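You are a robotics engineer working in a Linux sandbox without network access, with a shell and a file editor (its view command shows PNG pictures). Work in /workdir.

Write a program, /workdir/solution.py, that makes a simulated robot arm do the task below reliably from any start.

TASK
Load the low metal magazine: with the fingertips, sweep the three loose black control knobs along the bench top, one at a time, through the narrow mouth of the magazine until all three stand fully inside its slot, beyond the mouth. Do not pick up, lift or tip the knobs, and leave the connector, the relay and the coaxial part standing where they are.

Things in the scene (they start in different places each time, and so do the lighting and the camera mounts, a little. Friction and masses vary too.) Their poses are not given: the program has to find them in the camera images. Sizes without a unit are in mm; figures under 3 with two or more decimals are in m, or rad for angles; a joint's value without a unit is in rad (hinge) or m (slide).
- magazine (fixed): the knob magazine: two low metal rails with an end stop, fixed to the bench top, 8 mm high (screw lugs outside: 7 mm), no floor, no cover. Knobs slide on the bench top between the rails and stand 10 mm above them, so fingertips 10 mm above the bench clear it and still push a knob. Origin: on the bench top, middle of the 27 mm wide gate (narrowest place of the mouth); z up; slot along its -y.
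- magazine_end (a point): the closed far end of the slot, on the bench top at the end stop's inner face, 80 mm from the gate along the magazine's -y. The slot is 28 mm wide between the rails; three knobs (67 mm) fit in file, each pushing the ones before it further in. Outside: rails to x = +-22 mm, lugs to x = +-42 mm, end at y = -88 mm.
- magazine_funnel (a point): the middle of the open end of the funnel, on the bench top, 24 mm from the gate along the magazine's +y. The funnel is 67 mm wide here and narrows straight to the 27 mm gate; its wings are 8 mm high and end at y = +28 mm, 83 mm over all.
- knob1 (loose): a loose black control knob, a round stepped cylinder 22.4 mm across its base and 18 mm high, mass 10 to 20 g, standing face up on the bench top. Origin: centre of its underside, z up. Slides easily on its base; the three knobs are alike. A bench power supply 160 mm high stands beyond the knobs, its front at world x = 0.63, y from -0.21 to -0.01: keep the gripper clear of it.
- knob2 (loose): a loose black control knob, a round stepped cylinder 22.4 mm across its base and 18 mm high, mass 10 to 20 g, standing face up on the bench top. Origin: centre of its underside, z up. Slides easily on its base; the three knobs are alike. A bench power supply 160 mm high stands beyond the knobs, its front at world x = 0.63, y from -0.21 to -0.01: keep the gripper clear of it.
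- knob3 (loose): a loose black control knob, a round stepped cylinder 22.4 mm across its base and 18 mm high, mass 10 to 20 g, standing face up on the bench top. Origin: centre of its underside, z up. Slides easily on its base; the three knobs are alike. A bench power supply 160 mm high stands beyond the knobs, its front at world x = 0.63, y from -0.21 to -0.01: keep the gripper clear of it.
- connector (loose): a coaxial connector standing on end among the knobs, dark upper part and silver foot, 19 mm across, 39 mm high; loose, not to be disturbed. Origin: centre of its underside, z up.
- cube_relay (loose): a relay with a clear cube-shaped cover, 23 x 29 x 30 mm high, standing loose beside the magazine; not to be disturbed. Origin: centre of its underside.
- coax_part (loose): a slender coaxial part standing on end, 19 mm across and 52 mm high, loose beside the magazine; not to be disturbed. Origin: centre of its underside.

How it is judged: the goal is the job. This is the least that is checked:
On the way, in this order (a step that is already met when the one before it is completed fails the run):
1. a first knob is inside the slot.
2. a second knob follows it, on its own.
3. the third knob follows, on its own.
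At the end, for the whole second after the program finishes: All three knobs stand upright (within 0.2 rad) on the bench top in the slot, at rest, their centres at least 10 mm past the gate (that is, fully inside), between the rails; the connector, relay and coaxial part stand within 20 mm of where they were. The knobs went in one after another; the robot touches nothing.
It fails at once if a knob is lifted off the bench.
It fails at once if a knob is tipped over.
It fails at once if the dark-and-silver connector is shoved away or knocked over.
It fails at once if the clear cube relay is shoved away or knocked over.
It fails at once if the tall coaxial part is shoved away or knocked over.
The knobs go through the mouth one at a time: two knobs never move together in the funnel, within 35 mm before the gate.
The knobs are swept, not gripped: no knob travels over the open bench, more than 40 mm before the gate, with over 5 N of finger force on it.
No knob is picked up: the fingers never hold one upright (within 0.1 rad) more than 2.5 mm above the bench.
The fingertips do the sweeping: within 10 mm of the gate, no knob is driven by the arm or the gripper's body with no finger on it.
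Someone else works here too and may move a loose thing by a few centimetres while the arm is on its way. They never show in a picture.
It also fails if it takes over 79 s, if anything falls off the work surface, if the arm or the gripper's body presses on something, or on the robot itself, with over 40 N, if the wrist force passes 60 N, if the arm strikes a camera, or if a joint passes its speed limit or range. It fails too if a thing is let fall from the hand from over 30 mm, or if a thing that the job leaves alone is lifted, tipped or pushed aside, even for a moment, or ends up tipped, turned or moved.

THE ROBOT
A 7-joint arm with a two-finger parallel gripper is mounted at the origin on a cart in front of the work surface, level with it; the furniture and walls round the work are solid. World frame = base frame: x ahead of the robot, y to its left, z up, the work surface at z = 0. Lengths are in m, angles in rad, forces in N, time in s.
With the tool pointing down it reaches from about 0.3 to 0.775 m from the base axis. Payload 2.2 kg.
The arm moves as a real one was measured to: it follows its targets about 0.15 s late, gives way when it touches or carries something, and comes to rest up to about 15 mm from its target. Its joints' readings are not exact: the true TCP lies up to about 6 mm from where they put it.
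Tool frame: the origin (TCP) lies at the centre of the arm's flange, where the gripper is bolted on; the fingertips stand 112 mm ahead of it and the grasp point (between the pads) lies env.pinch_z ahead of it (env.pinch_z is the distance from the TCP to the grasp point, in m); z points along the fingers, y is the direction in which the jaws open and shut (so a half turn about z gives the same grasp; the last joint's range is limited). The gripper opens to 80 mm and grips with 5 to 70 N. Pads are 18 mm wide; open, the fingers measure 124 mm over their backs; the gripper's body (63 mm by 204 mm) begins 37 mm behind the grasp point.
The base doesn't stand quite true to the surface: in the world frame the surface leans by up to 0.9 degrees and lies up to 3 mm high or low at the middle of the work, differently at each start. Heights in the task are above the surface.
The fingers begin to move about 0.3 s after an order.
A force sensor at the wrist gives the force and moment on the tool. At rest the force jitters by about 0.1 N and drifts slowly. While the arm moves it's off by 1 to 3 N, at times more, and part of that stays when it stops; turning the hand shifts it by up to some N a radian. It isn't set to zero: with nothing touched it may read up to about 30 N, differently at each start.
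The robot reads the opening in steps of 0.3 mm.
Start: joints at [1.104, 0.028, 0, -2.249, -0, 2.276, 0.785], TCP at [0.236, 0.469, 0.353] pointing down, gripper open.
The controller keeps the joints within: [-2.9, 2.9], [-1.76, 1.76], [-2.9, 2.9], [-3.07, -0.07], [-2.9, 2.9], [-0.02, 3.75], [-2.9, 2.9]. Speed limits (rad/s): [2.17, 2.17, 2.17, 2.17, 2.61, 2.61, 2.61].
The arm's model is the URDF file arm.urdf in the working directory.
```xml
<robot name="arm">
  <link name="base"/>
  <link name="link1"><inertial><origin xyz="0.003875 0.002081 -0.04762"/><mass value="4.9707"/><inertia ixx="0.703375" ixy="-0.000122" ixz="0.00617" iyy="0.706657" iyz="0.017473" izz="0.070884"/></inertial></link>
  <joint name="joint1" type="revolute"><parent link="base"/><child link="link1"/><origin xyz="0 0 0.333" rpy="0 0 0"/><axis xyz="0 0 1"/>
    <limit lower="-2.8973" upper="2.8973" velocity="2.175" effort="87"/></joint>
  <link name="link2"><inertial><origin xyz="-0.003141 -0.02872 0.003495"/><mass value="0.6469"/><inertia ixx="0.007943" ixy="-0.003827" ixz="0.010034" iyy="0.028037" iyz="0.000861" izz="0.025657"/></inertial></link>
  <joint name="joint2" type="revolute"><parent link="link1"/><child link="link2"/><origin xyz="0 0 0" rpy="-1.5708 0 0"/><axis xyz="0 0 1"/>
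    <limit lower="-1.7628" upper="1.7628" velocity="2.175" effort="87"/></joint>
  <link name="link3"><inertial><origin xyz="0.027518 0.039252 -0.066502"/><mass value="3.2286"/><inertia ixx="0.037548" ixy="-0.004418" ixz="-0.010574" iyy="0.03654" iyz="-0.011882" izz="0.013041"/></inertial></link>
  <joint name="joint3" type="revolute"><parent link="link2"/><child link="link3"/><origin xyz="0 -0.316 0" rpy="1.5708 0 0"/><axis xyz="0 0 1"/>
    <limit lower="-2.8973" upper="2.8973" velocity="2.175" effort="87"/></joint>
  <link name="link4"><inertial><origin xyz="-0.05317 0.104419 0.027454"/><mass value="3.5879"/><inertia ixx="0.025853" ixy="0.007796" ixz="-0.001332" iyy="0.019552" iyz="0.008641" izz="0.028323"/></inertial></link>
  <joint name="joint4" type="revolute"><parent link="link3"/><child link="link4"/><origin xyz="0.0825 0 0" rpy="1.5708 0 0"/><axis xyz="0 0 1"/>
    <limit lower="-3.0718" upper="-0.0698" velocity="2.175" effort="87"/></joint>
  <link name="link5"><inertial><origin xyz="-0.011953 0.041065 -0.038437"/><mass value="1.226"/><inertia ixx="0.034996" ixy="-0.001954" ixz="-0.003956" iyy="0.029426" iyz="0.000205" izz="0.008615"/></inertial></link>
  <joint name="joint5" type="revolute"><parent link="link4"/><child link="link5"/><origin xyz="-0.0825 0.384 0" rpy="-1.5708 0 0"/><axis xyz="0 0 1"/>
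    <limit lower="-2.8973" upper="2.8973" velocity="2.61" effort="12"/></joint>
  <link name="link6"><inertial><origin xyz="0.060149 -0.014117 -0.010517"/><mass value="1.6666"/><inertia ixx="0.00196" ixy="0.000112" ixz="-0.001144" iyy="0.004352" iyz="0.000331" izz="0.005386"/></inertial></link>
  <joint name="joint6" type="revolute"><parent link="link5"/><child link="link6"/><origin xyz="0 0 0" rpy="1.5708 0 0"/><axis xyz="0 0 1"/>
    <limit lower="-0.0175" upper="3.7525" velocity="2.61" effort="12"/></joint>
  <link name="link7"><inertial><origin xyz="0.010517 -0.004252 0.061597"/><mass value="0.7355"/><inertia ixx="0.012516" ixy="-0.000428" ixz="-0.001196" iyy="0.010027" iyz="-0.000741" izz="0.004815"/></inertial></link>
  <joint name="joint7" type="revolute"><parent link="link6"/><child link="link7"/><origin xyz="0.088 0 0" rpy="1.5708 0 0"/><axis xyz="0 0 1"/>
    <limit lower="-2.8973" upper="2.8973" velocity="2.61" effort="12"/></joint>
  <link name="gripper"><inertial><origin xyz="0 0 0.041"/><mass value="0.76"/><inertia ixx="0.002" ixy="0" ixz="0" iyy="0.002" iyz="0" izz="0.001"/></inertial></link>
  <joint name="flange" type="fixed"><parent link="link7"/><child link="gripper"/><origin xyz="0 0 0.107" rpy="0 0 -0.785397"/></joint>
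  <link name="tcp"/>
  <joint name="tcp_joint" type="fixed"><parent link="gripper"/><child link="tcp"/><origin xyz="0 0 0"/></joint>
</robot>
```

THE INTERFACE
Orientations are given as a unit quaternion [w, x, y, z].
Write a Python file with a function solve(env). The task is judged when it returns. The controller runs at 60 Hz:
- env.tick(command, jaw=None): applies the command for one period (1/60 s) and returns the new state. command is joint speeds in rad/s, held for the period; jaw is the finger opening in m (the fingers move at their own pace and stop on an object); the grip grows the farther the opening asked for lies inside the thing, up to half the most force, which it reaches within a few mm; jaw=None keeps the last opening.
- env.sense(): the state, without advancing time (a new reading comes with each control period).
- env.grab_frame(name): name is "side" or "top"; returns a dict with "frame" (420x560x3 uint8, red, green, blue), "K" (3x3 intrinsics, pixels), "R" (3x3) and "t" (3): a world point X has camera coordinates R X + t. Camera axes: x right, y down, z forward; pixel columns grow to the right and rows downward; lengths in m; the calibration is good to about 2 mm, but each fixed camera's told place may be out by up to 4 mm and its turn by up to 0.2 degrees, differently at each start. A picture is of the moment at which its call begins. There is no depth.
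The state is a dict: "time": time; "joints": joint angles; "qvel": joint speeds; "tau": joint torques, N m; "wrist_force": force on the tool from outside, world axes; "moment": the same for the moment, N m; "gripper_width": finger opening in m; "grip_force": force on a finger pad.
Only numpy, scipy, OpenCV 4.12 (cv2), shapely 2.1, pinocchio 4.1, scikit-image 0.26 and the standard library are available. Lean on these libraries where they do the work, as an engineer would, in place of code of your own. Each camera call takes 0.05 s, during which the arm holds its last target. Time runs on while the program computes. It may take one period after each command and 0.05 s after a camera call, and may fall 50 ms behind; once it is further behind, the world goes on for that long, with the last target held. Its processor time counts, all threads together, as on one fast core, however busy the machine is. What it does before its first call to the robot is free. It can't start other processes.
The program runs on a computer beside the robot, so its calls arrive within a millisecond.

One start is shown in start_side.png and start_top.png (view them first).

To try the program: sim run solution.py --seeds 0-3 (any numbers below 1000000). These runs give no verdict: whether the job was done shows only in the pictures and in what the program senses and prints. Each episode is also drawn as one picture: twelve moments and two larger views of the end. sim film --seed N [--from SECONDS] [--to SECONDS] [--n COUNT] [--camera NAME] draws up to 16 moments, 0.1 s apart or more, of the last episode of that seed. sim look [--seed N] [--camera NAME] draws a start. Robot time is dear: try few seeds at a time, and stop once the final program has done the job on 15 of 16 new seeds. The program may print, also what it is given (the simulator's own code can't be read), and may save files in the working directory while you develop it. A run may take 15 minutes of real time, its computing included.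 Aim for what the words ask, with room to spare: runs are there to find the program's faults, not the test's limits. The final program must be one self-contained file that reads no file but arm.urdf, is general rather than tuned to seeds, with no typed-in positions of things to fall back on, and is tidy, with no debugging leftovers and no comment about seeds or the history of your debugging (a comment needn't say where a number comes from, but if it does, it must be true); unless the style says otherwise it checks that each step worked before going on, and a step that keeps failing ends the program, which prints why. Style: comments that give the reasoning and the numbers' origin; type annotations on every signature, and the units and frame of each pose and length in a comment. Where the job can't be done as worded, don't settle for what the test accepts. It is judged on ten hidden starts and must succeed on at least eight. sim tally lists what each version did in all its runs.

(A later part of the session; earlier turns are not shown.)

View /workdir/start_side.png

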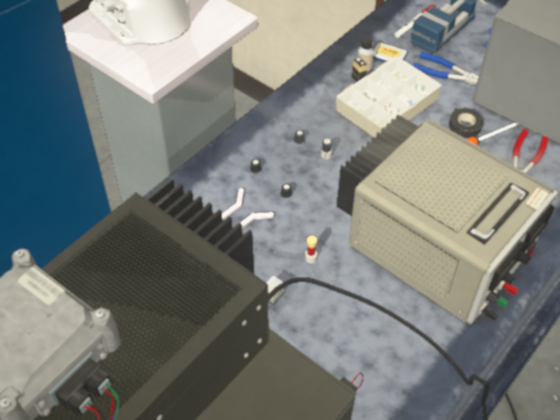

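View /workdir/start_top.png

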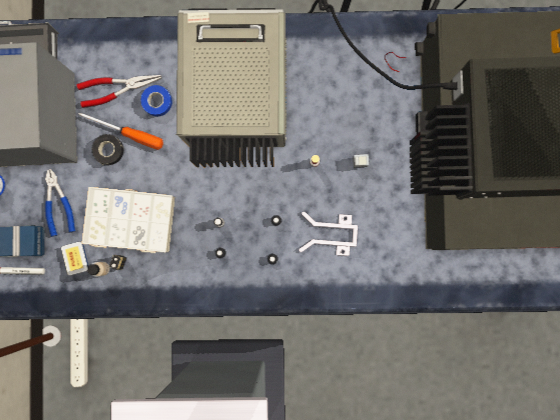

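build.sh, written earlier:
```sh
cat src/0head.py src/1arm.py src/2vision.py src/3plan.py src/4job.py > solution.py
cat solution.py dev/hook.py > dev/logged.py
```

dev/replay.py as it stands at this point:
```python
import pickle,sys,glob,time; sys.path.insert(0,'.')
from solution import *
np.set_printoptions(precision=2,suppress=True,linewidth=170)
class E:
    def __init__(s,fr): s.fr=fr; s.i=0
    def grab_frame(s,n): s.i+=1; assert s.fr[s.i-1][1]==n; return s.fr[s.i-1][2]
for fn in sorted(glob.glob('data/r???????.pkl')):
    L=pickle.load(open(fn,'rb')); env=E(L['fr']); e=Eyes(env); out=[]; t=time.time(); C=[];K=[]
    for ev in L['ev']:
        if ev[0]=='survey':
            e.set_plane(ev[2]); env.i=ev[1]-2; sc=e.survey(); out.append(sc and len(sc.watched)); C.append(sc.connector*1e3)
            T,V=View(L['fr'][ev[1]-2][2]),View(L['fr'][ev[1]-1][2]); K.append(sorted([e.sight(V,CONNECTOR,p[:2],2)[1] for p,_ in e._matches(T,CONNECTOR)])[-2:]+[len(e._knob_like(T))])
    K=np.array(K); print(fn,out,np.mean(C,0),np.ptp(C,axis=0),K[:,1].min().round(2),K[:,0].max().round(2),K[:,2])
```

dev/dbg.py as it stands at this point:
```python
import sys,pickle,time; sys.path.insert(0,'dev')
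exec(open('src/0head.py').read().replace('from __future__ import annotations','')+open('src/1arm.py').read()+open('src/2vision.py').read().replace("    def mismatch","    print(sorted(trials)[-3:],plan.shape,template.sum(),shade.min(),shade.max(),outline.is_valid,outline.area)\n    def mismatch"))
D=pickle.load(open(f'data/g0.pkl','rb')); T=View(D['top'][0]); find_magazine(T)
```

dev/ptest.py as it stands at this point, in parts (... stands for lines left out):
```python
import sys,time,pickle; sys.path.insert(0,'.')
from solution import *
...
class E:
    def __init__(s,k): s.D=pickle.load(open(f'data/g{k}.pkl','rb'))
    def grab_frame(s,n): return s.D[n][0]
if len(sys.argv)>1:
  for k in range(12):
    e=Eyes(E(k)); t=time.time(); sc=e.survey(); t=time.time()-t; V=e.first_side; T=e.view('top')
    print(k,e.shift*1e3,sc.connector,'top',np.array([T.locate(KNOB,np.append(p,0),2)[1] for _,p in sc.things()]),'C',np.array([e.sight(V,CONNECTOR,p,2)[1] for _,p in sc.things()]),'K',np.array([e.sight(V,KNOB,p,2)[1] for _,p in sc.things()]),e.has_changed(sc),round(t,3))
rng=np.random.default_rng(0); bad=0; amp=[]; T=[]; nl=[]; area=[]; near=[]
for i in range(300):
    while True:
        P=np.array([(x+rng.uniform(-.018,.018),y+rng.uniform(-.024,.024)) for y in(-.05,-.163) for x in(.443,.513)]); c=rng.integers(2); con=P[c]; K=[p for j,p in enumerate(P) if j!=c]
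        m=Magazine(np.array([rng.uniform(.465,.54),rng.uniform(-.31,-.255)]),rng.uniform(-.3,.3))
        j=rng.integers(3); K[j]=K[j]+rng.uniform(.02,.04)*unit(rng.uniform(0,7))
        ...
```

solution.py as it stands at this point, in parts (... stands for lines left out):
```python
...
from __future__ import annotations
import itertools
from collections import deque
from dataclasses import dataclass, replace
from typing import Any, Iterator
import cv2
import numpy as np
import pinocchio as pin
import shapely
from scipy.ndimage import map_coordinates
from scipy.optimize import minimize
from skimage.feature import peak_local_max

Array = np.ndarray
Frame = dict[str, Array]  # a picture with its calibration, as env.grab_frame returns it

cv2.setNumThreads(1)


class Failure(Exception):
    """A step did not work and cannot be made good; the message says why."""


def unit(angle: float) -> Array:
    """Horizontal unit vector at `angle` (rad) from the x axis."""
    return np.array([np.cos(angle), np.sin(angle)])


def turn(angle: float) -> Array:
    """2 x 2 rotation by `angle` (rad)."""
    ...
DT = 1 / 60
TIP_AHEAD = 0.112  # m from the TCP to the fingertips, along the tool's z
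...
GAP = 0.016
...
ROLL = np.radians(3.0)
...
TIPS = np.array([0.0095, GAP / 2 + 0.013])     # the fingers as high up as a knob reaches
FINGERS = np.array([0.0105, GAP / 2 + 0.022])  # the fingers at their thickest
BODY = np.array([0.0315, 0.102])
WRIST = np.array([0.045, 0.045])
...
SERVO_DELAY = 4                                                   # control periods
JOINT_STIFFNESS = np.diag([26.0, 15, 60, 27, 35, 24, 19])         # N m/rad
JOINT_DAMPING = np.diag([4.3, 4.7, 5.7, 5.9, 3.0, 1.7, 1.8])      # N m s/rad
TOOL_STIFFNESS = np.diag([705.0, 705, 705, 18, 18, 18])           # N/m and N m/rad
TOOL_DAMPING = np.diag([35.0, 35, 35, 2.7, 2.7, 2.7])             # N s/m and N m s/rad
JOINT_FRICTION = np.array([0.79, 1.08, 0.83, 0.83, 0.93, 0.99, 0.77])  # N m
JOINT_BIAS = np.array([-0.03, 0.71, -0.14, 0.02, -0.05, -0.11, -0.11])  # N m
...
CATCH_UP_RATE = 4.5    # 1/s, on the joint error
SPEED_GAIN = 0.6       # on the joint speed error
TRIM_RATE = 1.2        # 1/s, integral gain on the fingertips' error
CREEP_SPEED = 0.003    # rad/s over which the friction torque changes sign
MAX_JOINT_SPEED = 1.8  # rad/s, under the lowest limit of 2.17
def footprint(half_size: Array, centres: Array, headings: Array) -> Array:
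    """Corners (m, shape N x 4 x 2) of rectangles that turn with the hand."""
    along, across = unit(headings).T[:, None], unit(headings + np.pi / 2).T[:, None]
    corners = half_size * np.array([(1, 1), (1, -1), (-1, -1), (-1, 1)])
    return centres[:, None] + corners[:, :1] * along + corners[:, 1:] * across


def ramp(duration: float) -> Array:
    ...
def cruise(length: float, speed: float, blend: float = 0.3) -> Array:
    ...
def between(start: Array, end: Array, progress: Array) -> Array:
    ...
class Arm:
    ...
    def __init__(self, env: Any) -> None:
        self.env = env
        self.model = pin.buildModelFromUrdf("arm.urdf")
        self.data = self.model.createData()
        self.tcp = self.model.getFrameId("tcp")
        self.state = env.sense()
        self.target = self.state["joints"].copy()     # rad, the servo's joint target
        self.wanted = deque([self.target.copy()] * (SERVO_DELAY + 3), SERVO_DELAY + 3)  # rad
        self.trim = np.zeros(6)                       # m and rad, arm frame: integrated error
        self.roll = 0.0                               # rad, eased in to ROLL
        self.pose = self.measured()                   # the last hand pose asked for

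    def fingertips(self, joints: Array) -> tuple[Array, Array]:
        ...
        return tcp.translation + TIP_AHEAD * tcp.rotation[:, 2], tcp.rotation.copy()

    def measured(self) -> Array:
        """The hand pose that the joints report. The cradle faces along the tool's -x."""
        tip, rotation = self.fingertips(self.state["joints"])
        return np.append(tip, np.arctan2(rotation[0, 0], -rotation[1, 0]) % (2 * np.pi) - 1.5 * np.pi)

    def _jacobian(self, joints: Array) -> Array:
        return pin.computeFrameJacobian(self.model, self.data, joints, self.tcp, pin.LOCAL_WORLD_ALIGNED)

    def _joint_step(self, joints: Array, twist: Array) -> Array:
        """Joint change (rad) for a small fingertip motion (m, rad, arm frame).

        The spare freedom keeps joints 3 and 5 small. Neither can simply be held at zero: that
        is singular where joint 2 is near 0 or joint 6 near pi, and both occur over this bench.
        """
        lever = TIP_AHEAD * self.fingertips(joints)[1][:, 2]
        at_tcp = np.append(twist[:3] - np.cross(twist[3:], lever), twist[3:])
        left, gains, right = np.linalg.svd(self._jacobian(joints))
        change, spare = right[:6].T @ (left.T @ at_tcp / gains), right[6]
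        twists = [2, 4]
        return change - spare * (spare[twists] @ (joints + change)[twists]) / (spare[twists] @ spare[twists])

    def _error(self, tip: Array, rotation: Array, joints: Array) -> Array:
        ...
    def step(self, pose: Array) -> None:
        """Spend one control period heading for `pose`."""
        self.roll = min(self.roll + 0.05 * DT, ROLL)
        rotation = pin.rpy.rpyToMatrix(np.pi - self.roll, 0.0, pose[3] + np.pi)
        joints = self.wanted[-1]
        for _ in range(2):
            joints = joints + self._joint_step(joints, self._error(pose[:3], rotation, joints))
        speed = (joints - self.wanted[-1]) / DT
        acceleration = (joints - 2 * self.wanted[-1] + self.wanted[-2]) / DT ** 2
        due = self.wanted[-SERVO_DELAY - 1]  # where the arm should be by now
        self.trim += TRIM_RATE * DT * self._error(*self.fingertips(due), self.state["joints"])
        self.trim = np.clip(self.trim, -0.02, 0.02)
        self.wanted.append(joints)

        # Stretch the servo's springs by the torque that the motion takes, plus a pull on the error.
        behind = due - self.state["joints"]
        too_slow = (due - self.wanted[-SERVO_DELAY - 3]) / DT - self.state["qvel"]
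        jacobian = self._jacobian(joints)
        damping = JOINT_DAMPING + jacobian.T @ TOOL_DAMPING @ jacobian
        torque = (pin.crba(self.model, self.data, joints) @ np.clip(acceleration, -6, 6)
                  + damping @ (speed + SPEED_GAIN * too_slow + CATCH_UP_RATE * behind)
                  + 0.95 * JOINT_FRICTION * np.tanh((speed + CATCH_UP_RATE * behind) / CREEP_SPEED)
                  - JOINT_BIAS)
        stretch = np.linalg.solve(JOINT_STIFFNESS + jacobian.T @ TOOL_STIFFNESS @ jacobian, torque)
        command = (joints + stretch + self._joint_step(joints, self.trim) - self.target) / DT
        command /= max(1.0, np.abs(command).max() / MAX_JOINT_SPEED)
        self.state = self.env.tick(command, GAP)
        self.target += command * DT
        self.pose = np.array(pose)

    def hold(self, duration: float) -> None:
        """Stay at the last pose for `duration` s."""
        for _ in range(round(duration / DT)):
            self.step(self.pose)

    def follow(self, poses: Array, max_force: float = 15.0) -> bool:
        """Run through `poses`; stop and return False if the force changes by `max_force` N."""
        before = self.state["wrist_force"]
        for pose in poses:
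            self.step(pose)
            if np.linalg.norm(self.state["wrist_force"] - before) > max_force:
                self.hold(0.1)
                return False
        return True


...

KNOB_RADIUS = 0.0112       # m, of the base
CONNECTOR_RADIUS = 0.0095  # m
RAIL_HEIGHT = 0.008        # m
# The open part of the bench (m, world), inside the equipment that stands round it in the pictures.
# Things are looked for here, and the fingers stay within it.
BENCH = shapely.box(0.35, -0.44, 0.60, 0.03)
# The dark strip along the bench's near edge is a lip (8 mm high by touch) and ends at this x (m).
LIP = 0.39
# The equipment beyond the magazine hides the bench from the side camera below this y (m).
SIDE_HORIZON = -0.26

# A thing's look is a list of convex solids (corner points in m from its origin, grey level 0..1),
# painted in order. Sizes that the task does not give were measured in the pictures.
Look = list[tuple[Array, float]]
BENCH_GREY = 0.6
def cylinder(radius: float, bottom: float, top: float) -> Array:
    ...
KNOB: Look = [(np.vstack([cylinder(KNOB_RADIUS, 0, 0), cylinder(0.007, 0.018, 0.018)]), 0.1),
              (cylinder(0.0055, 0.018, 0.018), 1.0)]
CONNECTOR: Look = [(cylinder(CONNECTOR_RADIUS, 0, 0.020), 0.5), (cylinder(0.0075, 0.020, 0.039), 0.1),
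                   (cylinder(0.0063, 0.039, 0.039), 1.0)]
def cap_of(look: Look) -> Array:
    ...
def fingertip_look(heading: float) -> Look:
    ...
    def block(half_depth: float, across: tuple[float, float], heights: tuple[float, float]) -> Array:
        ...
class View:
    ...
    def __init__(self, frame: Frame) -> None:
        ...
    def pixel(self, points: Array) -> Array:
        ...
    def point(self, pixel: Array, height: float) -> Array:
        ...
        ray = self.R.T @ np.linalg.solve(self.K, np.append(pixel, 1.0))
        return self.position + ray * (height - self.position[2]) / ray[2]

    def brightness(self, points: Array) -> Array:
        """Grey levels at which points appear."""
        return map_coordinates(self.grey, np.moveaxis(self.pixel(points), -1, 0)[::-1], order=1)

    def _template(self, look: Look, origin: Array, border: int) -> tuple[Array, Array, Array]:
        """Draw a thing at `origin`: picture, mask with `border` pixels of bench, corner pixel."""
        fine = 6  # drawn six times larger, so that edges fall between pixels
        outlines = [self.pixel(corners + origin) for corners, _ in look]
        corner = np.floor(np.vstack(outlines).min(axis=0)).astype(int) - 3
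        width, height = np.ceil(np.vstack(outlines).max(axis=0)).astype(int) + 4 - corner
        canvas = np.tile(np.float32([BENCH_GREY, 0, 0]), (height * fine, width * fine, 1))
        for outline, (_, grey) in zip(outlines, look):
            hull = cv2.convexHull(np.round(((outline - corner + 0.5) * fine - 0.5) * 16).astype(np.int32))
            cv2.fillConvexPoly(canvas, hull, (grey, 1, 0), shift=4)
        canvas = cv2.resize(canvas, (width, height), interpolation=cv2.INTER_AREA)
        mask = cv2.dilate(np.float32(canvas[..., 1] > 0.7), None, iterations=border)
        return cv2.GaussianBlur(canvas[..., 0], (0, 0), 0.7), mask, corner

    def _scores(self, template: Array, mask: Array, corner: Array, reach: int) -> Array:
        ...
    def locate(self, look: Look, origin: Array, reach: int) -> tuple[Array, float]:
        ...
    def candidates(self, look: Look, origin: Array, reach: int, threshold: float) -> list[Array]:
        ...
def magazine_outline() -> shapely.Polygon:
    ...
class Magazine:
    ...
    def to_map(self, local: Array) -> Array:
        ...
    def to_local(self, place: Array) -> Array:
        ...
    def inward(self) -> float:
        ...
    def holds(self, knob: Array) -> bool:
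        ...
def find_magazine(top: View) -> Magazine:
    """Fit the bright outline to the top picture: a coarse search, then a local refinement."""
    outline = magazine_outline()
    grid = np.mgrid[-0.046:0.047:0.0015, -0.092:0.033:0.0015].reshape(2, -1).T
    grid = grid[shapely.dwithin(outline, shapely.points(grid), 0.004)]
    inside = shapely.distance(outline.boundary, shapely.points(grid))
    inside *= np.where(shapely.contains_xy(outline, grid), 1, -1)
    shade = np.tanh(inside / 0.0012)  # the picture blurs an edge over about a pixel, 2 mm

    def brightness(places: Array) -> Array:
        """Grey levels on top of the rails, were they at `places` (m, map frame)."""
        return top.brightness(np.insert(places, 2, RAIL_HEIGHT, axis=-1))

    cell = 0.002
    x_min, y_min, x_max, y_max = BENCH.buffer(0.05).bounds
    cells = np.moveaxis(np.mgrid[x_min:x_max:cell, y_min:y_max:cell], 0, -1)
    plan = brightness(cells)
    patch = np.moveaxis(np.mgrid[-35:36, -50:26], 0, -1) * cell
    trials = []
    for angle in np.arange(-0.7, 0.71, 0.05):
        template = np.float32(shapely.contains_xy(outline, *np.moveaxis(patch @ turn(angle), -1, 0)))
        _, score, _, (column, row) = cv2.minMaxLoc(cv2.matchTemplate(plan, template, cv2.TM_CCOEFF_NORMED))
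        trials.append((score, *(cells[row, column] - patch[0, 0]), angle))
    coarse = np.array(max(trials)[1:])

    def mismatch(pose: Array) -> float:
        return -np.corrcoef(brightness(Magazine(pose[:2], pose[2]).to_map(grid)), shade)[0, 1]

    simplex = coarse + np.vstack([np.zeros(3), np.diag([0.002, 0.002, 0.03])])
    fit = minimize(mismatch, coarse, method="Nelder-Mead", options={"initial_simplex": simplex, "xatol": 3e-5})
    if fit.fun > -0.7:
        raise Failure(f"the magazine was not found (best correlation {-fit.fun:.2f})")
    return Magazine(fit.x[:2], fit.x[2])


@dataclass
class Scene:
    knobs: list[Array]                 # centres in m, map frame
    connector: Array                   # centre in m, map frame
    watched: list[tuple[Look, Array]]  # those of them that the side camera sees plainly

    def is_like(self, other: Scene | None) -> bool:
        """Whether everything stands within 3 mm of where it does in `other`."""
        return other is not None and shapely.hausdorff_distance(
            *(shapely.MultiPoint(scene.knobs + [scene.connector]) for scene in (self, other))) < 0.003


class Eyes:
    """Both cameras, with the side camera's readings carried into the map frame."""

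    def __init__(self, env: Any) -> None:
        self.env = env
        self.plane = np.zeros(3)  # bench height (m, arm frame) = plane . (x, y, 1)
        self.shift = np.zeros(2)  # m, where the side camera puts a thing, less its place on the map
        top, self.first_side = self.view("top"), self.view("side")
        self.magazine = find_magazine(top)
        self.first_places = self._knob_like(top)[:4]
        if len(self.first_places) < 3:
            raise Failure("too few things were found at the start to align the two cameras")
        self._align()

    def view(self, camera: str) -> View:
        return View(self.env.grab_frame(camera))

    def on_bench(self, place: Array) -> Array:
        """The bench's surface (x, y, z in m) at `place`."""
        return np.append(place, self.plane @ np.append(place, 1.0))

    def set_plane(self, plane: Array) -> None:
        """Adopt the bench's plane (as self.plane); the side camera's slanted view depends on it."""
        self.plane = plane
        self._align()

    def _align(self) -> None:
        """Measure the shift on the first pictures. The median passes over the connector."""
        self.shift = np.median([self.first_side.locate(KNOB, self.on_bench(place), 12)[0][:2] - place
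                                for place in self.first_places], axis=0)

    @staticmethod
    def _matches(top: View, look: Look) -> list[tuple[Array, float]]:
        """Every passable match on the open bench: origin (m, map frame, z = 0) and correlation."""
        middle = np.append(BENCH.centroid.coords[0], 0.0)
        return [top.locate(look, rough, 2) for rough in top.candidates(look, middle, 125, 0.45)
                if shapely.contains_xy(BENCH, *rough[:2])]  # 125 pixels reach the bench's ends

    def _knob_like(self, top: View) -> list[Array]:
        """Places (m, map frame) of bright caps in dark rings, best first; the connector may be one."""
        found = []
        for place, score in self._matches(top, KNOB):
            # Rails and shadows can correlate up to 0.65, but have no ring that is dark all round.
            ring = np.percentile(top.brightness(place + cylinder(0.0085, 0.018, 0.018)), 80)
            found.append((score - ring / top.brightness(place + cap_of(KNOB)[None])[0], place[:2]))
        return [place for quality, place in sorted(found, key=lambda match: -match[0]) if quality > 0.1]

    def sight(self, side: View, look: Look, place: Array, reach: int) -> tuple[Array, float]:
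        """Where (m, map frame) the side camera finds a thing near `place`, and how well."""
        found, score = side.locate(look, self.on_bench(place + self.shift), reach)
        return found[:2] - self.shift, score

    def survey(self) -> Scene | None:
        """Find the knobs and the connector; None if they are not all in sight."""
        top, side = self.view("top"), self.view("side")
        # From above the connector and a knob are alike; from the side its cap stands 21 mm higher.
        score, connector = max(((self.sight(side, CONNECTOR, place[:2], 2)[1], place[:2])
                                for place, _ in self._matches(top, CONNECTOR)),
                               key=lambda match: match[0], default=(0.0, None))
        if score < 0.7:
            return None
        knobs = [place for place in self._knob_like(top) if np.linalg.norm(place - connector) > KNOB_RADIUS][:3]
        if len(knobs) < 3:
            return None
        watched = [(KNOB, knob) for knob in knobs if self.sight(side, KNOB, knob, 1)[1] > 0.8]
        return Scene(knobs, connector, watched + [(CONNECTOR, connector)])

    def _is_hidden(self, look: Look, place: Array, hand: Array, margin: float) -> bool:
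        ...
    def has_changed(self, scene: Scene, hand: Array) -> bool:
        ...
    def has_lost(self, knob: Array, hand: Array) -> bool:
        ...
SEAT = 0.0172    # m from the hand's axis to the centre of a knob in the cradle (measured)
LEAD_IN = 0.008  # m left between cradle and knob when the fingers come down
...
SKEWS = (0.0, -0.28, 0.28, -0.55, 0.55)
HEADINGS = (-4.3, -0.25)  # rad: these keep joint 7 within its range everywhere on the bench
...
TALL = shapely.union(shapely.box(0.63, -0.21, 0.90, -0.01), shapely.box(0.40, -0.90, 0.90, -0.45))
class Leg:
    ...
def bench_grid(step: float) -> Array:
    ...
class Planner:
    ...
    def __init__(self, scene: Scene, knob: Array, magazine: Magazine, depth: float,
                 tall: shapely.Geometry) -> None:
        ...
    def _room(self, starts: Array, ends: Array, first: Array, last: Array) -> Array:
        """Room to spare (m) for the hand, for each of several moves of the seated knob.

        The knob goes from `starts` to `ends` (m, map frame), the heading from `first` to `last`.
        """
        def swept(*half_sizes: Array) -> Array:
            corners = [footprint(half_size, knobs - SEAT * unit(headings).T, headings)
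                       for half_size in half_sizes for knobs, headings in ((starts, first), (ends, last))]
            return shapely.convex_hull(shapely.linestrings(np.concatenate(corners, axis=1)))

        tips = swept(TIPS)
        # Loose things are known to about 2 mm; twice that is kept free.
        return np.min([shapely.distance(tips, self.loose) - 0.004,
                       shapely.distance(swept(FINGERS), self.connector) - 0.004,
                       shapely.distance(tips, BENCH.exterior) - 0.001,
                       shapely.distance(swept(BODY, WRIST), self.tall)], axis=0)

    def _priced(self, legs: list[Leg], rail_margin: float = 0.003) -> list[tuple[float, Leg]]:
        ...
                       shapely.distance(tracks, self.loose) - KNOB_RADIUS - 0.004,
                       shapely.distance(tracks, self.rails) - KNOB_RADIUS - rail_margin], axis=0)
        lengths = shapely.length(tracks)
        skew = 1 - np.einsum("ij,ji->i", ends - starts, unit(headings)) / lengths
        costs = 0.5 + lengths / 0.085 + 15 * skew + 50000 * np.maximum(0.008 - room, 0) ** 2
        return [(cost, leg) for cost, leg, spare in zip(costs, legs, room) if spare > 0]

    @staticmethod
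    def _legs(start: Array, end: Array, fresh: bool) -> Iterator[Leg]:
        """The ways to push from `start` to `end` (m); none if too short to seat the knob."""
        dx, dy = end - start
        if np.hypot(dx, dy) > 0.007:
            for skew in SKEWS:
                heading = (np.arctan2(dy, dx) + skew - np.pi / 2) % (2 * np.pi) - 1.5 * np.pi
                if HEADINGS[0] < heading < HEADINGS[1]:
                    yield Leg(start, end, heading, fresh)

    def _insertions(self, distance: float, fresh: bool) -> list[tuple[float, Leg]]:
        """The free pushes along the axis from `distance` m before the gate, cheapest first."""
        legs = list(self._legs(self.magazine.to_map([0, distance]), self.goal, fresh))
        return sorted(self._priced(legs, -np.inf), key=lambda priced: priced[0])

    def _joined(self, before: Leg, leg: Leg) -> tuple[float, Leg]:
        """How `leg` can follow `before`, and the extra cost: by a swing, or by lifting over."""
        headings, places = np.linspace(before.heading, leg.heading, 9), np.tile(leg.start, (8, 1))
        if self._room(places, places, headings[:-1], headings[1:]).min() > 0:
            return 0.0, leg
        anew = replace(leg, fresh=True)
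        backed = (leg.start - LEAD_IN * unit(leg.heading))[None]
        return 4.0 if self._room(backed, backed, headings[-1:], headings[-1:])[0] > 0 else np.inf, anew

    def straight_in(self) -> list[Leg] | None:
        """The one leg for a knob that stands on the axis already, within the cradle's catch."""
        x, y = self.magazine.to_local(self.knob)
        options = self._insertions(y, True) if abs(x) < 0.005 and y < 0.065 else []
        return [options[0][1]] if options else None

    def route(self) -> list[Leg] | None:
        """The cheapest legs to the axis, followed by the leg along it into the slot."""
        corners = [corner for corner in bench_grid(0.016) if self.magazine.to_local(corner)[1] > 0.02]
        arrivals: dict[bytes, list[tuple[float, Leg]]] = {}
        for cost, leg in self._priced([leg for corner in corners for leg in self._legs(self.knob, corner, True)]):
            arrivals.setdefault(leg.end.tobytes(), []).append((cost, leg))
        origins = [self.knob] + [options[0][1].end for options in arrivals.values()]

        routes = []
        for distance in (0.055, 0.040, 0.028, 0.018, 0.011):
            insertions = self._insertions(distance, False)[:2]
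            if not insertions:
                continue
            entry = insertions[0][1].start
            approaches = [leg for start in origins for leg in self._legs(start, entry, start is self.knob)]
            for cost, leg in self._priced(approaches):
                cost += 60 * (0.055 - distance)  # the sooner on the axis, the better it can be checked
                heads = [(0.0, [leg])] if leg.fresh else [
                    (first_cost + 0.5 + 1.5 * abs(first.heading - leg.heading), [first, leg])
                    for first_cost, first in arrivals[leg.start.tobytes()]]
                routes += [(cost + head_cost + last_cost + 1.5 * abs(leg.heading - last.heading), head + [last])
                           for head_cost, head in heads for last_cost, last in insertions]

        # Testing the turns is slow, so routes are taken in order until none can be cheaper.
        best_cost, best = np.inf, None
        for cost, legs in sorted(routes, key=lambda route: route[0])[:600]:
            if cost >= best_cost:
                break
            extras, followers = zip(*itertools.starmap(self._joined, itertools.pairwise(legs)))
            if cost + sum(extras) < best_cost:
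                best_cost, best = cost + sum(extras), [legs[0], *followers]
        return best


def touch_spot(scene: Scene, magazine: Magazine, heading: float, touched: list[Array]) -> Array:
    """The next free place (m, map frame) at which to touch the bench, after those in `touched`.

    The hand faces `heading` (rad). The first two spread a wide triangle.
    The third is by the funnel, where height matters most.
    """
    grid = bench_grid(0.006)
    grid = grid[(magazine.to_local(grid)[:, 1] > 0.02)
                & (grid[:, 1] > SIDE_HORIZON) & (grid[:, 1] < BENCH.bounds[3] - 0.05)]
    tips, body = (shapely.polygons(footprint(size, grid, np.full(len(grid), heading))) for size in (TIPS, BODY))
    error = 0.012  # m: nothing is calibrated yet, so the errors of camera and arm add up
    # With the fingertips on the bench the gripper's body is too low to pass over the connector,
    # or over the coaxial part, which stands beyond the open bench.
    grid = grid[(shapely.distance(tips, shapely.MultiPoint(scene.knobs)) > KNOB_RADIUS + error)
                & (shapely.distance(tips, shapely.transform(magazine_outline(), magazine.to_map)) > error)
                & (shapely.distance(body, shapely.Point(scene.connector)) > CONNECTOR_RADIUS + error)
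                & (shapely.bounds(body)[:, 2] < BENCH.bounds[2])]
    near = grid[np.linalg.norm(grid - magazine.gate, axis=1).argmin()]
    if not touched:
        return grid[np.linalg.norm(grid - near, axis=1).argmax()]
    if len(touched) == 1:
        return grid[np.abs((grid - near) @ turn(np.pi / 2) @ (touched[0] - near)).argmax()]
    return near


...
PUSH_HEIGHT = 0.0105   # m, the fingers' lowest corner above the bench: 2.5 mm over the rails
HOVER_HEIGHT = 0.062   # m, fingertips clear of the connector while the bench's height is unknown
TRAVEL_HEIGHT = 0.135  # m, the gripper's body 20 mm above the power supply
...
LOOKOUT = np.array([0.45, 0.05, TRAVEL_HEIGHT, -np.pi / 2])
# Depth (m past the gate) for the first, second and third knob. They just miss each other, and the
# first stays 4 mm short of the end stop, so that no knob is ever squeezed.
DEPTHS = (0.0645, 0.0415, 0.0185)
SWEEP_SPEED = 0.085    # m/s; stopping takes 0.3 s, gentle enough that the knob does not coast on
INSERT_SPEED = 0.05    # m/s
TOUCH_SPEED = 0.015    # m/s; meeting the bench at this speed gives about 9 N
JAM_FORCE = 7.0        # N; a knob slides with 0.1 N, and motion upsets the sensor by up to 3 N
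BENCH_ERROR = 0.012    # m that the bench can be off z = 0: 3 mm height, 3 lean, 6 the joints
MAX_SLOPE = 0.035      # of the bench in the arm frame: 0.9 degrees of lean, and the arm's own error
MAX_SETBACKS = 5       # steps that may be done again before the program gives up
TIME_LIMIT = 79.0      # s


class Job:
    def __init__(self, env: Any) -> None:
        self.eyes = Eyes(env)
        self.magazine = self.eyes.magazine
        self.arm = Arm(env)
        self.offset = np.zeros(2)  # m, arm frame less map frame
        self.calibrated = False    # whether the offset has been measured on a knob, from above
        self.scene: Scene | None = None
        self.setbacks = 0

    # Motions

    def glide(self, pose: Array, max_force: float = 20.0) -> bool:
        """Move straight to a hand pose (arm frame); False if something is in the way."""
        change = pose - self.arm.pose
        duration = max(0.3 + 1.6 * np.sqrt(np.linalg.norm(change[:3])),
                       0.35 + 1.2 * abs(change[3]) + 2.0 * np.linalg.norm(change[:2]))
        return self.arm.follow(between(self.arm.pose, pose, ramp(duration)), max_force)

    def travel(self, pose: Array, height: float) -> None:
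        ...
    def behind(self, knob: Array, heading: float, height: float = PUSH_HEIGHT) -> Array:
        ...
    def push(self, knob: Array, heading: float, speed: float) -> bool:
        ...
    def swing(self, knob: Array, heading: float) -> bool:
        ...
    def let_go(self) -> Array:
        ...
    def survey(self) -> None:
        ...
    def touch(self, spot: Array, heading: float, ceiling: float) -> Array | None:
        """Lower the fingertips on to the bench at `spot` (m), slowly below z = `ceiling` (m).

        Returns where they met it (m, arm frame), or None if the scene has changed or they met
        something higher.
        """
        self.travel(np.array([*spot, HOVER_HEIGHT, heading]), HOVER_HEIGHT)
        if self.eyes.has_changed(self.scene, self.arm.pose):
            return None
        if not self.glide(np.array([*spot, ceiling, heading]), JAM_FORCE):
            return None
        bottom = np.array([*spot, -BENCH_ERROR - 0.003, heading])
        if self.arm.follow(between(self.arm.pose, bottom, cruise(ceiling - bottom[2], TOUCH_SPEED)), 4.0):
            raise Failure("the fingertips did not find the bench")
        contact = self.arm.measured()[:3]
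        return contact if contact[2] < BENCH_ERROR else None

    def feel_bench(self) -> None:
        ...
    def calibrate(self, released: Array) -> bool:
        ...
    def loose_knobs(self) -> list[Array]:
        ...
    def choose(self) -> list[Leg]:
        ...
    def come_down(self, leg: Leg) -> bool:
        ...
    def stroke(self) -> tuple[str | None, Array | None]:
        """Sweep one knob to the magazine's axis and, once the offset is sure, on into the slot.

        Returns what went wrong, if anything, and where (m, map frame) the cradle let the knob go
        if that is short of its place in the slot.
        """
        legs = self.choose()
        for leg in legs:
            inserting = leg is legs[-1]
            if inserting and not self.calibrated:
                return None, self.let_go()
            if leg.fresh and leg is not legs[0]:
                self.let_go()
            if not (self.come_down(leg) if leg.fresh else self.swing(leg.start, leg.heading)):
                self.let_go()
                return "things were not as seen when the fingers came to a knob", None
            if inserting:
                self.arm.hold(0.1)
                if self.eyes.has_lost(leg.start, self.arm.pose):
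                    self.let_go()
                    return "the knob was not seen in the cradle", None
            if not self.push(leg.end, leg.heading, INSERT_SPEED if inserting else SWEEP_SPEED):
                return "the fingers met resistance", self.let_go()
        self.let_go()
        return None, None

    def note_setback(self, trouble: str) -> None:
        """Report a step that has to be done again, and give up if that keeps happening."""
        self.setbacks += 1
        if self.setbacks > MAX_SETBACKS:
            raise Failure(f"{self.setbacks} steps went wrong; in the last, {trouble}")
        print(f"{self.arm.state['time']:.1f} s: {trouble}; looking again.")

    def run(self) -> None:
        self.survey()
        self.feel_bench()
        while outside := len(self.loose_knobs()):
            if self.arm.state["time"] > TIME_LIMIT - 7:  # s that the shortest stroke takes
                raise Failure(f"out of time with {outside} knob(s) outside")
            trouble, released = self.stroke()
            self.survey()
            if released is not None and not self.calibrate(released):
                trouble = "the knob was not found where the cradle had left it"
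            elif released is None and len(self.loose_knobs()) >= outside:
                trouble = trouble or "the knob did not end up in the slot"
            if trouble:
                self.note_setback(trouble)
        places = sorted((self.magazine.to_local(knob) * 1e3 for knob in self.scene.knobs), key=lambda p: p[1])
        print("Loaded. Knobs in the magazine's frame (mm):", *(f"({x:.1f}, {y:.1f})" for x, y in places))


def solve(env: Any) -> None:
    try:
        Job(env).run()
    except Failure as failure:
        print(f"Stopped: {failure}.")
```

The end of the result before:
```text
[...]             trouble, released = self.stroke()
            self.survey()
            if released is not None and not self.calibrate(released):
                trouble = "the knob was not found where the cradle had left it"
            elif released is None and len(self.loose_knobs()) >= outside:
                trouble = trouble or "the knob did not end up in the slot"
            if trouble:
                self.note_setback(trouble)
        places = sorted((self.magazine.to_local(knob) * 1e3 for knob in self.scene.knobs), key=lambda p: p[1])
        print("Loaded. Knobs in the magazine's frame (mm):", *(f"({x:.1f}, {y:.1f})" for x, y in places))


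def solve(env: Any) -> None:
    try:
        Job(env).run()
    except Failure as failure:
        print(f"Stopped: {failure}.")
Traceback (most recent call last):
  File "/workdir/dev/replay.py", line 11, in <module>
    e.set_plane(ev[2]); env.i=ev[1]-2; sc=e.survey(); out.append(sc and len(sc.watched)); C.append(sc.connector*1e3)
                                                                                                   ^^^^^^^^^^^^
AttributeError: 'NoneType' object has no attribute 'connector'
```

```bash
cd /workdir; cat > dev/m5.py <<'E'
exec(open('dev/replay.py').read().split('for fn in')[0])
from solution import _ if False else None
E
cat > dev/m5.py <<'E'
exec(open('dev/replay.py').read().split('for fn in')[0])
CT=[(cylinder(.0082,.039,.039),.1),(cylinder(.0060,.039,.039),1.)]
for fn in sorted(glob.glob('data/r???????.pkl')):
    L=pickle.load(open(fn,'rb')); env=E(L['fr']); e=Eyes(env); tr=[];fa=[]
    first=e.first_places[int(np.argmax([e.sight(e.first_side,CONNECTOR,p,3)[1] for p in e.first_places]))]
    for ev in L['ev']:
        if ev[0]=='survey':
            e.set_plane(ev[2]); T,V=View(L['fr'][ev[1]-2][2]),View(L['fr'][ev[1]-1][2])
            for r in V.candidates(CONNECTOR,e.on_bench(np.array([.48,-.13])+e.shift),90,.55):
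                p,s=e.sight(V,CONNECTOR,r[:2]-e.shift,2)
                if not shapely.contains_xy(BENCH,*p): continue
                q,s1=T.locate(CONNECTOR,np.append(p,0),2); q2,s2=T.locate(CT,np.append(p,0),2)
                ring=np.percentile(T.brightness(q2+cylinder(.0075,.039,.039)),80)/T.brightness(q2+cap_of(CT)[None])[0]
                (tr if np.linalg.norm(p-first)<.007 else fa).append((s,s1,s2,ring,s+s2-ring,1e3*np.linalg.norm(q2-q)))
    tr=np.array(tr);fa=np.array(fa); print(fn,len(tr),'true worst',tr[tr[:,4].argmin()],'false best',fa[fa[:,4].argmax()])
E
python3 dev/m5.py
```

```text
data/r2313068.pkl 5 true worst [0.92 0.87 0.89 0.47 1.34 0.28] false best [0.89 0.54 0.54 0.96 0.47 0.74]
data/r2316809.pkl 6 true worst [0.82 0.8  0.84 0.46 1.21 0.18] false best [0.91 0.38 0.35 0.96 0.3  2.54]
data/r2540940.pkl 5 true worst [0.93 0.74 0.82 0.4  1.35 0.05] false best [0.89 0.28 0.3  0.96 0.23 1.23]
data/r2549402.pkl 5 true worst [0.9  0.83 0.8  0.46 1.24 0.13] false best [0.6  0.79 0.85 0.19 1.26 0.12]
data/r2553941.pkl 6 true worst [0.93 0.83 0.87 0.45 1.35 0.12] false best [0.87 0.45 0.37 0.95 0.29 2.18]
data/r2555057.pkl 6 true worst [0.94 0.87 0.9  0.46 1.38 0.33] false best [0.85 0.37 0.42 0.98 0.29 0.74]
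Traceback (most recent call last):
  File "/workdir/dev/m5.py", line 15, in <module>
    tr=np.array(tr);fa=np.array(fa); print(fn,len(tr),'true worst',tr[tr[:,4].argmin()],'false best',fa[fa[:,4].argmax()])
                                                                      ~~^^^^^
IndexError: too many indices for array: array is 1-dimensional, but 2 were indexed
```

```bash
cd /workdir; python3 - <<'E'
s=open('dev/m5.py').read()
s=s.replace("    first=e.first_places[int(np.argmax([e.sight(e.first_side,CONNECTOR,p,3)[1] for p in e.first_places]))]\n","    first=np.array({'2313068':(505,-52),'2316809':(444,-45),'2540940':(503,-41),'2549402':(511,-56),'2553941':(436,-37),'2555057':(504,-51),'2731852':(452,-75),'2733268':(503,-46),'2734244':(524,-51),'2751122':(525,-61)}[fn[6:13]])*1e-3\n").replace(",90,.55",",90,.65")
open('dev/m5.py','w').write(s)
E
python3 dev/m5.py
```

```text
data/r2313068.pkl 5 true worst [0.92 0.87 0.89 0.47 1.34 0.28] false best [0.89 0.54 0.54 0.96 0.47 0.74]
data/r2316809.pkl 6 true worst [0.82 0.8  0.84 0.46 1.21 0.18] false best [0.91 0.38 0.35 0.96 0.3  2.54]
data/r2540940.pkl 5 true worst [0.93 0.74 0.82 0.4  1.35 0.05] false best [0.89 0.28 0.3  0.96 0.23 1.23]
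data/r2549402.pkl 5 true worst [0.9  0.83 0.8  0.46 1.24 0.13] false best [0.69 0.48 0.53 0.97 0.25 1.73]
data/r2553941.pkl 6 true worst [0.93 0.83 0.87 0.45 1.35 0.12] false best [0.87 0.45 0.37 0.95 0.29 2.18]
data/r2555057.pkl 6 true worst [0.94 0.87 0.9  0.46 1.38 0.33] false best [0.85 0.37 0.42 0.98 0.29 0.74]
data/r2731852.pkl 5 true worst [0.92 0.81 0.85 0.48 1.29 0.13] false best [0.91 0.38 0.35 0.95 0.31 1.55]
data/r2733268.pkl 5 true worst [0.93 0.86 0.85 0.49 1.29 0.29] false best [0.77 0.42 0.5  0.92 0.34 5.21]
data/r2734244.pkl 10 true worst [0.78 0.56 0.5  0.67 0.62 0.75] false best [0.66 0.5  0.6  0.95 0.31 0.72]
data/r2751122.pkl 5 true worst [0.92 0.86 0.83 0.56 1.19 0.31] false best [0.85 0.3  0.4  0.98 0.27 0.37]
```

```bash
cd /workdir; python3 - <<'E'
s=open('src/2vision.py').read()
a=s.index("    @staticmethod\n    def _matches"); b=s.index("    def sight")
s=s[:a]+'''    @staticmethod
    def _knob_like(top: View) -> list[Array]:
        """Places (m, map frame) of bright caps in dark rings, best first; the connector may be one."""
        found = []
        for rough in top.candidates(KNOB, np.append(BENCH.centroid.coords[0], 0.0), BENCH_REACH, 0.45):
            if shapely.contains_xy(BENCH, *rough[:2]):
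                place, score = top.locate(KNOB, rough, 2)
                # Rails and shadows can correlate up to 0.65, but have no ring that is dark all round.
                found.append((score - top.ring_ratio(place + cap_of(KNOB), 0.0085), place[:2]))
        return [place for quality, place in sorted(found, key=lambda match: -match[0]) if quality > 0.1]

    def _connector(self, top: View, side: View) -> Array | None:
        """The connector's centre (m, map frame), or None if it is not seen.

        In either picture alone it can pass for a knob. Its cap stands 21 mm higher, though, so
        only for the connector do the two pictures agree on a cap at that height.
        """
        found = []
        for rough in side.candidates(CONNECTOR, self.on_bench(np.array(BENCH.centroid.coords[0])), BENCH_REACH, 0.65):
            if shapely.contains_xy(BENCH, *rough[:2]):
                seen, side_score = self.sight(side, CONNECTOR, rough[:2] - self.shift, 2)
                place, top_score = top.locate(CONNECTOR, np.append(seen, 0.0), 2)
                if top.ring_ratio(place + cap_of(CONNECTOR), 0.0075) < 0.8:  # bare bench gives over 0.9
                    found.append((side_score + top_score, place[:2]))
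        return max(found, key=lambda match: match[0])[1] if found else None

'''+s[b:]
a=s.index("        # From above the connector and a knob are alike"); b=s.index("        knobs = [place for place in self._knob_like")
s=s[:a]+'''        connector = self._connector(top, side)
        if connector is None:
            return None
'''+s[b:]
s=s.replace('''    def _template(''','''    def ring_ratio(self, cap: Array, radius: float) -> float:
        """Grey level of the brighter part of a level ring of `radius` m round `cap`, over the cap's."""
        return np.percentile(self.brightness(cap + cylinder(radius, 0, 0)), 80) / self.brightness(cap[None])[0]

    def _template(''')
s=s.replace("# The dark strip","BENCH_REACH = 125  # pixels from the middle of the open bench to its ends, in either picture\n# The dark strip")
s=s.replace('''    def view(self, camera: str) -> View:
''','''    def view(self, camera: str) -> View:
        """A fresh picture from the camera "top" or "side"."""
''')
open('src/2vision.py','w').write(s)

s=open('src/1arm.py').read()
s=s.replace('''    def _jacobian(self, joints: Array) -> Array:
''','''    def _jacobian(self, joints: Array) -> Array:
        """TCP twist (m, rad, arm frame) per joint angle (rad)."""
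''').replace("max_force: float = 15.0","max_force: float").replace("twists = [2, 4]","small = [2, 4]").replace("[twists]","[small]")
s=s.replace('''"""Corners (m, shape N x 4 x 2) of rectangles that turn with the hand."""''','''"""Corners (N x 4 x 2) of rectangles at `centres`, turned to `headings` (rad); m, in their frame."""''')
s=s.replace("""        self.wanted = deque([self.target.copy()] * (SERVO_DELAY + 3), SERVO_DELAY + 3)  # rad
""","""        # rad, the joints asked for in the last few periods: the arm is SERVO_DELAY of them behind
        self.wanted = deque([self.target.copy()] * (SERVO_DELAY + 3), SERVO_DELAY + 3)
""")
s=s.replace("""        torque = (pin.crba""","""        # Friction is made up only in part (0.95), since too much would make the joints hunt.
        torque = (pin.crba""")
open('src/1arm.py','w').write(s)

s=open('src/0head.py').read()
s=s.replace("cv2.setNumThreads(1)","cv2.setNumThreads(1)  # every thread's processor time counts against the clock")
s=s.replace('''def unit(angle: float) -> Array:
    """Horizontal unit vector at `angle` (rad) from the x axis."""''','''def unit(angle: float | Array) -> Array:
    """Horizontal unit vector at `angle` (rad) from the x axis; 2 x N for N angles."""''')
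open('src/0head.py','w').write(s)

s=open('src/3plan.py').read()
s=s.replace("    The hand faces `heading` (rad). The first two spread a wide triangle.\n    The third is by the funnel, where height matters most.\n","    The hand faces `heading` (rad). The first two places spread a wide triangle; the third is by\n    the funnel, where height matters most. All are in the side camera's sight.\n")
s=s.replace("        # Testing the turns is slow, so routes are taken in order until none can be cheaper.","        # Testing the turns is slow, so routes are taken in order until none can be cheaper, and\n        # no more of them than take about half a second.")
s=s.replace("        for distance in (0.055,","        for distance in (0.055,").replace("0.018, 0.011):","0.018, 0.011):  # m before the gate, to join the axis")
s=s.replace("        def swept(*half_sizes: Array) -> Array:\n","        def swept(*half_sizes: Array) -> Array:\n            \"\"\"The ground that parts of the hand with these half sizes (m) pass over.\"\"\"\n")
open('src/3plan.py','w').write(s)

s=open('src/4job.py').read()
s=s.replace('''class Job:
''','''class Job:
    """The sequence: look, feel the bench, then sweep and look again until the slot is full."""

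''').replace('''    def run(self) -> None:
''','''    def run(self) -> None:
        """Do the job, or raise Failure. Every stroke is checked by the survey that follows it."""
''').replace('''def solve(env: Any) -> None:
''','''def solve(env: Any) -> None:
    """Load the magazine, or print why that could not be done."""
''')
s=s.replace('''        duration = max(0.3''','''        # Slow enough that no joint nears MAX_JOINT_SPEED, even when the hand turns as it travels.
        duration = max(0.3''')
s=s.replace('''on to the bench at `spot` (m), slowly below z = `ceiling` (m).''','''on to the bench at `spot`, slowly below z = `ceiling` (m, arm frame).''')
s=s.replace("cruise(ceiling - bottom[2], TOUCH_SPEED)), 4.0)","cruise(ceiling - bottom[2], TOUCH_SPEED)), TOUCH_FORCE)").replace("JAM_FORCE = 7.0 ","TOUCH_FORCE = 4.0      # N; at that speed the sensor stays within about 1 N\nJAM_FORCE = 7.0 ")
s=s.replace("a knob slides with 0.1 N","a knob slides with under 0.2 N")
s=s.replace('''                self.let_go()
                return "things were not as seen when''','''                self.let_go()
                return "things were not as seen when''')
open('src/4job.py','w').write(s)

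s=open('dev/replay.py').read()
s=s[:s.index("            T,V=View")]+"    print(fn,out,np.mean(C,0),np.ptp(C,axis=0),round((time.time()-t)/len(out),3))\n"
open('dev/replay.py','w').write(s)
E
sh dev/build.sh; OMP_NUM_THREADS=1 python3 dev/replay.py; sed -i 's/rng.uniform(-.31,-.255)/rng.uniform(-.325,-.255)/; s/rng.uniform(.02,.04)/rng.uniform(.015,.03)/; s/range(300)/range(500)/' dev/ptest.py; OMP_NUM_THREADS=1 python3 dev/ptest.py; awk 'length>112' solution.py | wc -l; sed -n 285,470p solution.py
```

```text
data/r2313068.pkl [4, 4, 3, 2, 1] [504.91 -51.62] [0.02 0.14] 0.107
data/r2316809.pkl [4, 3, 4, 3, 2, 1] [444.23 -45.35] [0.06 0.04] 0.1
data/r2540940.pkl [4, 4, 3, 2, 1] [502.68 -40.96] [0.03 0.02] 0.108
data/r2549402.pkl [4, 4, 3, 2, 1] [511.21 -55.7 ] [0.04 0.02] 0.114
data/r2553941.pkl [4, 4, 4, 3, 2, 1] [436.19 -36.62] [0.02 0.03] 0.102
data/r2555057.pkl [4, 4, 4, 3, 2, 2] [504.25 -51.33] [0.04 0.04] 0.109
data/r2731852.pkl [4, 4, 3, 2, 1] [451.89 -75.4 ] [0.07 0.04] 0.093
data/r2733268.pkl [4, 4, 3, 2, 1] [502.97 -45.71] [0.02 0.02] 0.104
data/r2734244.pkl [4, 4, 4, 4, 3, 3, 2, 2, 1, 1] [524.63 -51.48] [0.63 0.32] 0.105
data/r2751122.pkl [4, 4, 3, 2, 1] [525.44 -61.01] [0.03 0.03] 0.103
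none [[0.554, -0.133]] [0.45, -0.056] [0.501, -0.323] 0.15
none [[0.556, -0.168]] [0.441, -0.054] [0.54, -0.319] 0.12
none [[0.556, -0.175]] [0.521, -0.07] [0.508, -0.288] 0.02
3 0.06692114082972209 0.4904623031616211 [   0    0 1072  275    0    0   88   62] [21.52 41.08 62.14] [59.26 73.45 98.06]
amp [1.82 3.08 5.12]
4
        outlines = [self.pixel(corners + origin) for corners, _ in look]
        corner = np.floor(np.vstack(outlines).min(axis=0)).astype(int) - 3
        width, height = np.ceil(np.vstack(outlines).max(axis=0)).astype(int) + 4 - corner
        canvas = np.tile(np.float32([BENCH_GREY, 0, 0]), (height * fine, width * fine, 1))
        for outline, (_, grey) in zip(outlines, look):
            hull = cv2.convexHull(np.round(((outline - corner + 0.5) * fine - 0.5) * 16).astype(np.int32))
            cv2.fillConvexPoly(canvas, hull, (grey, 1, 0), shift=4)
        canvas = cv2.resize(canvas, (width, height), interpolation=cv2.INTER_AREA)
        mask = cv2.dilate(np.float32(canvas[..., 1] > 0.7), None, iterations=border)
        return cv2.GaussianBlur(canvas[..., 0], (0, 0), 0.7), mask, corner

    def _scores(self, template: Array, mask: Array, corner: Array, reach: int) -> Array:
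        """Correlation of the template for shifts of up to `reach` pixels each way."""
        size = np.array(template.shape[::-1]) + 2 * reach
        window = cv2.getRectSubPix(self.grey, tuple(size), tuple(corner - reach + (size - 1) / 2))
        return np.nan_to_num(cv2.matchTemplate(window, template, cv2.TM_CCOEFF_NORMED, mask=mask), posinf=0)

    def locate(self, look: Look, origin: Array, reach: int) -> tuple[Array, float]:
        """Best place (m, same height) within `reach` pixels of `origin`, and its correlation.

        The last pass leaves out the bench round the thing, where its shadow would pull the match.
        """
        best = 0.0
        for span, border in ((reach, 1), (1, 0)):
            scores = self._scores(*self._template(look, origin, border), span + 1)
            row, column = np.add(np.unravel_index(scores[1:-1, 1:-1].argmax(), (2 * span + 1,) * 2), 1)
            best = best or float(scores[row, column])
            shift = np.array([column, row]) - span - 1.0
            for axis, (a, b, c) in enumerate((scores[row, column - 1:column + 2], scores[row - 1:row + 2, column])):
                shift[axis] += np.clip((c - a) / max(2 * (2 * b - a - c), 1e-6), -0.5, 0.5)
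            origin = self.point(self.pixel(origin) + shift, origin[2])
        return origin, best

    def candidates(self, look: Look, origin: Array, reach: int, threshold: float) -> list[Array]:
        """Rough places (m) within `reach` pixels of `origin` that correlate above `threshold`."""
        peaks = peak_local_max(self._scores(*self._template(look, origin, 1), reach), 3, threshold)
        return [self.point(self.pixel(origin) + peak[::-1] - reach, origin[2]) for peak in peaks]


def magazine_outline() -> shapely.Polygon:
    """The magazine seen from above, in m in its own frame."""
    half = shapely.Polygon(1e-3 * np.array([
        (0, -80), (14, -80), (14, -1), (13.5, 0), (36.5, 27.6), (41.5, 23.5), (22, -1),
        (22, -49), (42, -49), (42, -75), (22, -75), (22, -88), (0, -88)]))
    half = half.difference(shapely.Point(0.034, -0.062).buffer(0.004))  # the dark screw head
    return half.union(shapely.transform(half, lambda xy: xy * (-1, 1)))


@dataclass
class Magazine:
    gate: Array   # m, map frame
    angle: float  # rad, of its x axis from the map's

    def to_map(self, local: Array) -> Array:
        """Points (m) from the magazine's frame to the map frame."""
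        return self.gate + np.asarray(local) @ turn(self.angle).T

    def to_local(self, place: Array) -> Array:
        """Points (m) from the map frame to the magazine's frame."""
        return (place - self.gate) @ turn(self.angle)

    @property
    def inward(self) -> float:
        """Heading (rad, map frame) from the gate into the slot."""
        return self.angle - np.pi / 2

    def holds(self, knob: Array) -> bool:
        """Whether a knob (centre in m, map frame) stands wholly in the slot."""
        x, y = self.to_local(knob)
        return abs(x) < 0.007 and -0.080 < y < -KNOB_RADIUS


def find_magazine(top: View) -> Magazine:
    """Fit the bright outline to the top picture: a coarse search, then a local refinement."""
    outline = magazine_outline()
    grid = np.mgrid[-0.046:0.047:0.0015, -0.092:0.033:0.0015].reshape(2, -1).T
    grid = grid[shapely.dwithin(outline, shapely.points(grid), 0.004)]
    inside = shapely.distance(outline.boundary, shapely.points(grid))
    inside *= np.where(shapely.contains_xy(outline, grid), 1, -1)
    shade = np.tanh(inside / 0.0012)  # the picture blurs an edge over about a pixel, 2 mm

    def brightness(places: Array) -> Array:
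        """Grey levels on top of the rails, were they at `places` (m, map frame)."""
        return top.brightness(np.insert(places, 2, RAIL_HEIGHT, axis=-1))

    cell = 0.002
    x_min, y_min, x_max, y_max = BENCH.buffer(0.05).bounds
    cells = np.moveaxis(np.mgrid[x_min:x_max:cell, y_min:y_max:cell], 0, -1)
    plan = brightness(cells)
    patch = np.moveaxis(np.mgrid[-35:36, -50:26], 0, -1) * cell
    trials = []
    for angle in np.arange(-0.7, 0.71, 0.05):
        template = np.float32(shapely.contains_xy(outline, *np.moveaxis(patch @ turn(angle), -1, 0)))
        _, score, _, (column, row) = cv2.minMaxLoc(cv2.matchTemplate(plan, template, cv2.TM_CCOEFF_NORMED))
        trials.append((score, *(cells[row, column] - patch[0, 0]), angle))
    coarse = np.array(max(trials)[1:])

    def mismatch(pose: Array) -> float:
        return -np.corrcoef(brightness(Magazine(pose[:2], pose[2]).to_map(grid)), shade)[0, 1]

    simplex = coarse + np.vstack([np.zeros(3), np.diag([0.002, 0.002, 0.03])])
    fit = minimize(mismatch, coarse, method="Nelder-Mead", options={"initial_simplex": simplex, "xatol": 3e-5})
    if fit.fun > -0.7:
        raise Failure(f"the magazine was not found (best correlation {-fit.fun:.2f})")
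    return Magazine(fit.x[:2], fit.x[2])


@dataclass
class Scene:
    knobs: list[Array]                 # centres in m, map frame
    connector: Array                   # centre in m, map frame
    watched: list[tuple[Look, Array]]  # those of them that the side camera sees plainly

    def is_like(self, other: Scene | None) -> bool:
        """Whether everything stands within 3 mm of where it does in `other`."""
        return other is not None and shapely.hausdorff_distance(
            *(shapely.MultiPoint(scene.knobs + [scene.connector]) for scene in (self, other))) < 0.003


class Eyes:
    """Both cameras, with the side camera's readings carried into the map frame."""

    def __init__(self, env: Any) -> None:
        self.env = env
        self.plane = np.zeros(3)  # bench height (m, arm frame) = plane . (x, y, 1)
        self.shift = np.zeros(2)  # m, where the side camera puts a thing, less its place on the map
        top, self.first_side = self.view("top"), self.view("side")
        self.magazine = find_magazine(top)
        self.first_places = self._knob_like(top)[:4]
        if len(self.first_places) < 3:
            raise Failure("too few things were found at the start to align the two cameras")
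        self._align()

    def view(self, camera: str) -> View:
        """A fresh picture from the camera "top" or "side"."""
        return View(self.env.grab_frame(camera))

    def on_bench(self, place: Array) -> Array:
        """The bench's surface (x, y, z in m) at `place`."""
        return np.append(place, self.plane @ np.append(place, 1.0))

    def set_plane(self, plane: Array) -> None:
        """Adopt the bench's plane (as self.plane); the side camera's slanted view depends on it."""
        self.plane = plane
        self._align()

    def _align(self) -> None:
        """Measure the shift on the first pictures. The median passes over the connector."""
        self.shift = np.median([self.first_side.locate(KNOB, self.on_bench(place), 12)[0][:2] - place
                                for place in self.first_places], axis=0)

    @staticmethod
    def _knob_like(top: View) -> list[Array]:
        """Places (m, map frame) of bright caps in dark rings, best first; the connector may be one."""
        found = []
        for rough in top.candidates(KNOB, np.append(BENCH.centroid.coords[0], 0.0), BENCH_REACH, 0.45):
            if shapely.contains_xy(BENCH, *rough[:2]):
                place, score = top.locate(KNOB, rough, 2)
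                # Rails and shadows can correlate up to 0.65, but have no ring that is dark all round.
                found.append((score - top.ring_ratio(place + cap_of(KNOB), 0.0085), place[:2]))
        return [place for quality, place in sorted(found, key=lambda match: -match[0]) if quality > 0.1]

    def _connector(self, top: View, side: View) -> Array | None:
        """The connector's centre (m, map frame), or None if it is not seen.

        In either picture alone it can pass for a knob. Its cap stands 21 mm higher, though, so
        only for the connector do the two pictures agree on a cap at that height.
        """
        found = []
        for rough in side.candidates(CONNECTOR, self.on_bench(np.array(BENCH.centroid.coords[0])), BENCH_REACH, 0.65):
            if shapely.contains_xy(BENCH, *rough[:2]):
                seen, side_score = self.sight(side, CONNECTOR, rough[:2] - self.shift, 2)
                place, top_score = top.locate(CONNECTOR, np.append(seen, 0.0), 2)
                if top.ring_ratio(place + cap_of(CONNECTOR), 0.0075) < 0.8:  # bare bench gives over 0.9
                    found.append((side_score + top_score, place[:2]))
        return max(found, key=lambda match: match[0])[1] if found else None

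    def sight(self, side: View, look: Look, place: Array, reach: int) -> tuple[Array, float]:
        """Where (m, map frame) the side camera finds a thing near `place`, and how well."""
        found, score = side.locate(look, self.on_bench(place + self.shift), reach)
        return found[:2] - self.shift, score

    def survey(self) -> Scene | None:
        """Find the knobs and the connector; None if they are not all in sight."""
        top, side = self.view("top"), self.view("side")
        connector = self._connector(top, side)
```

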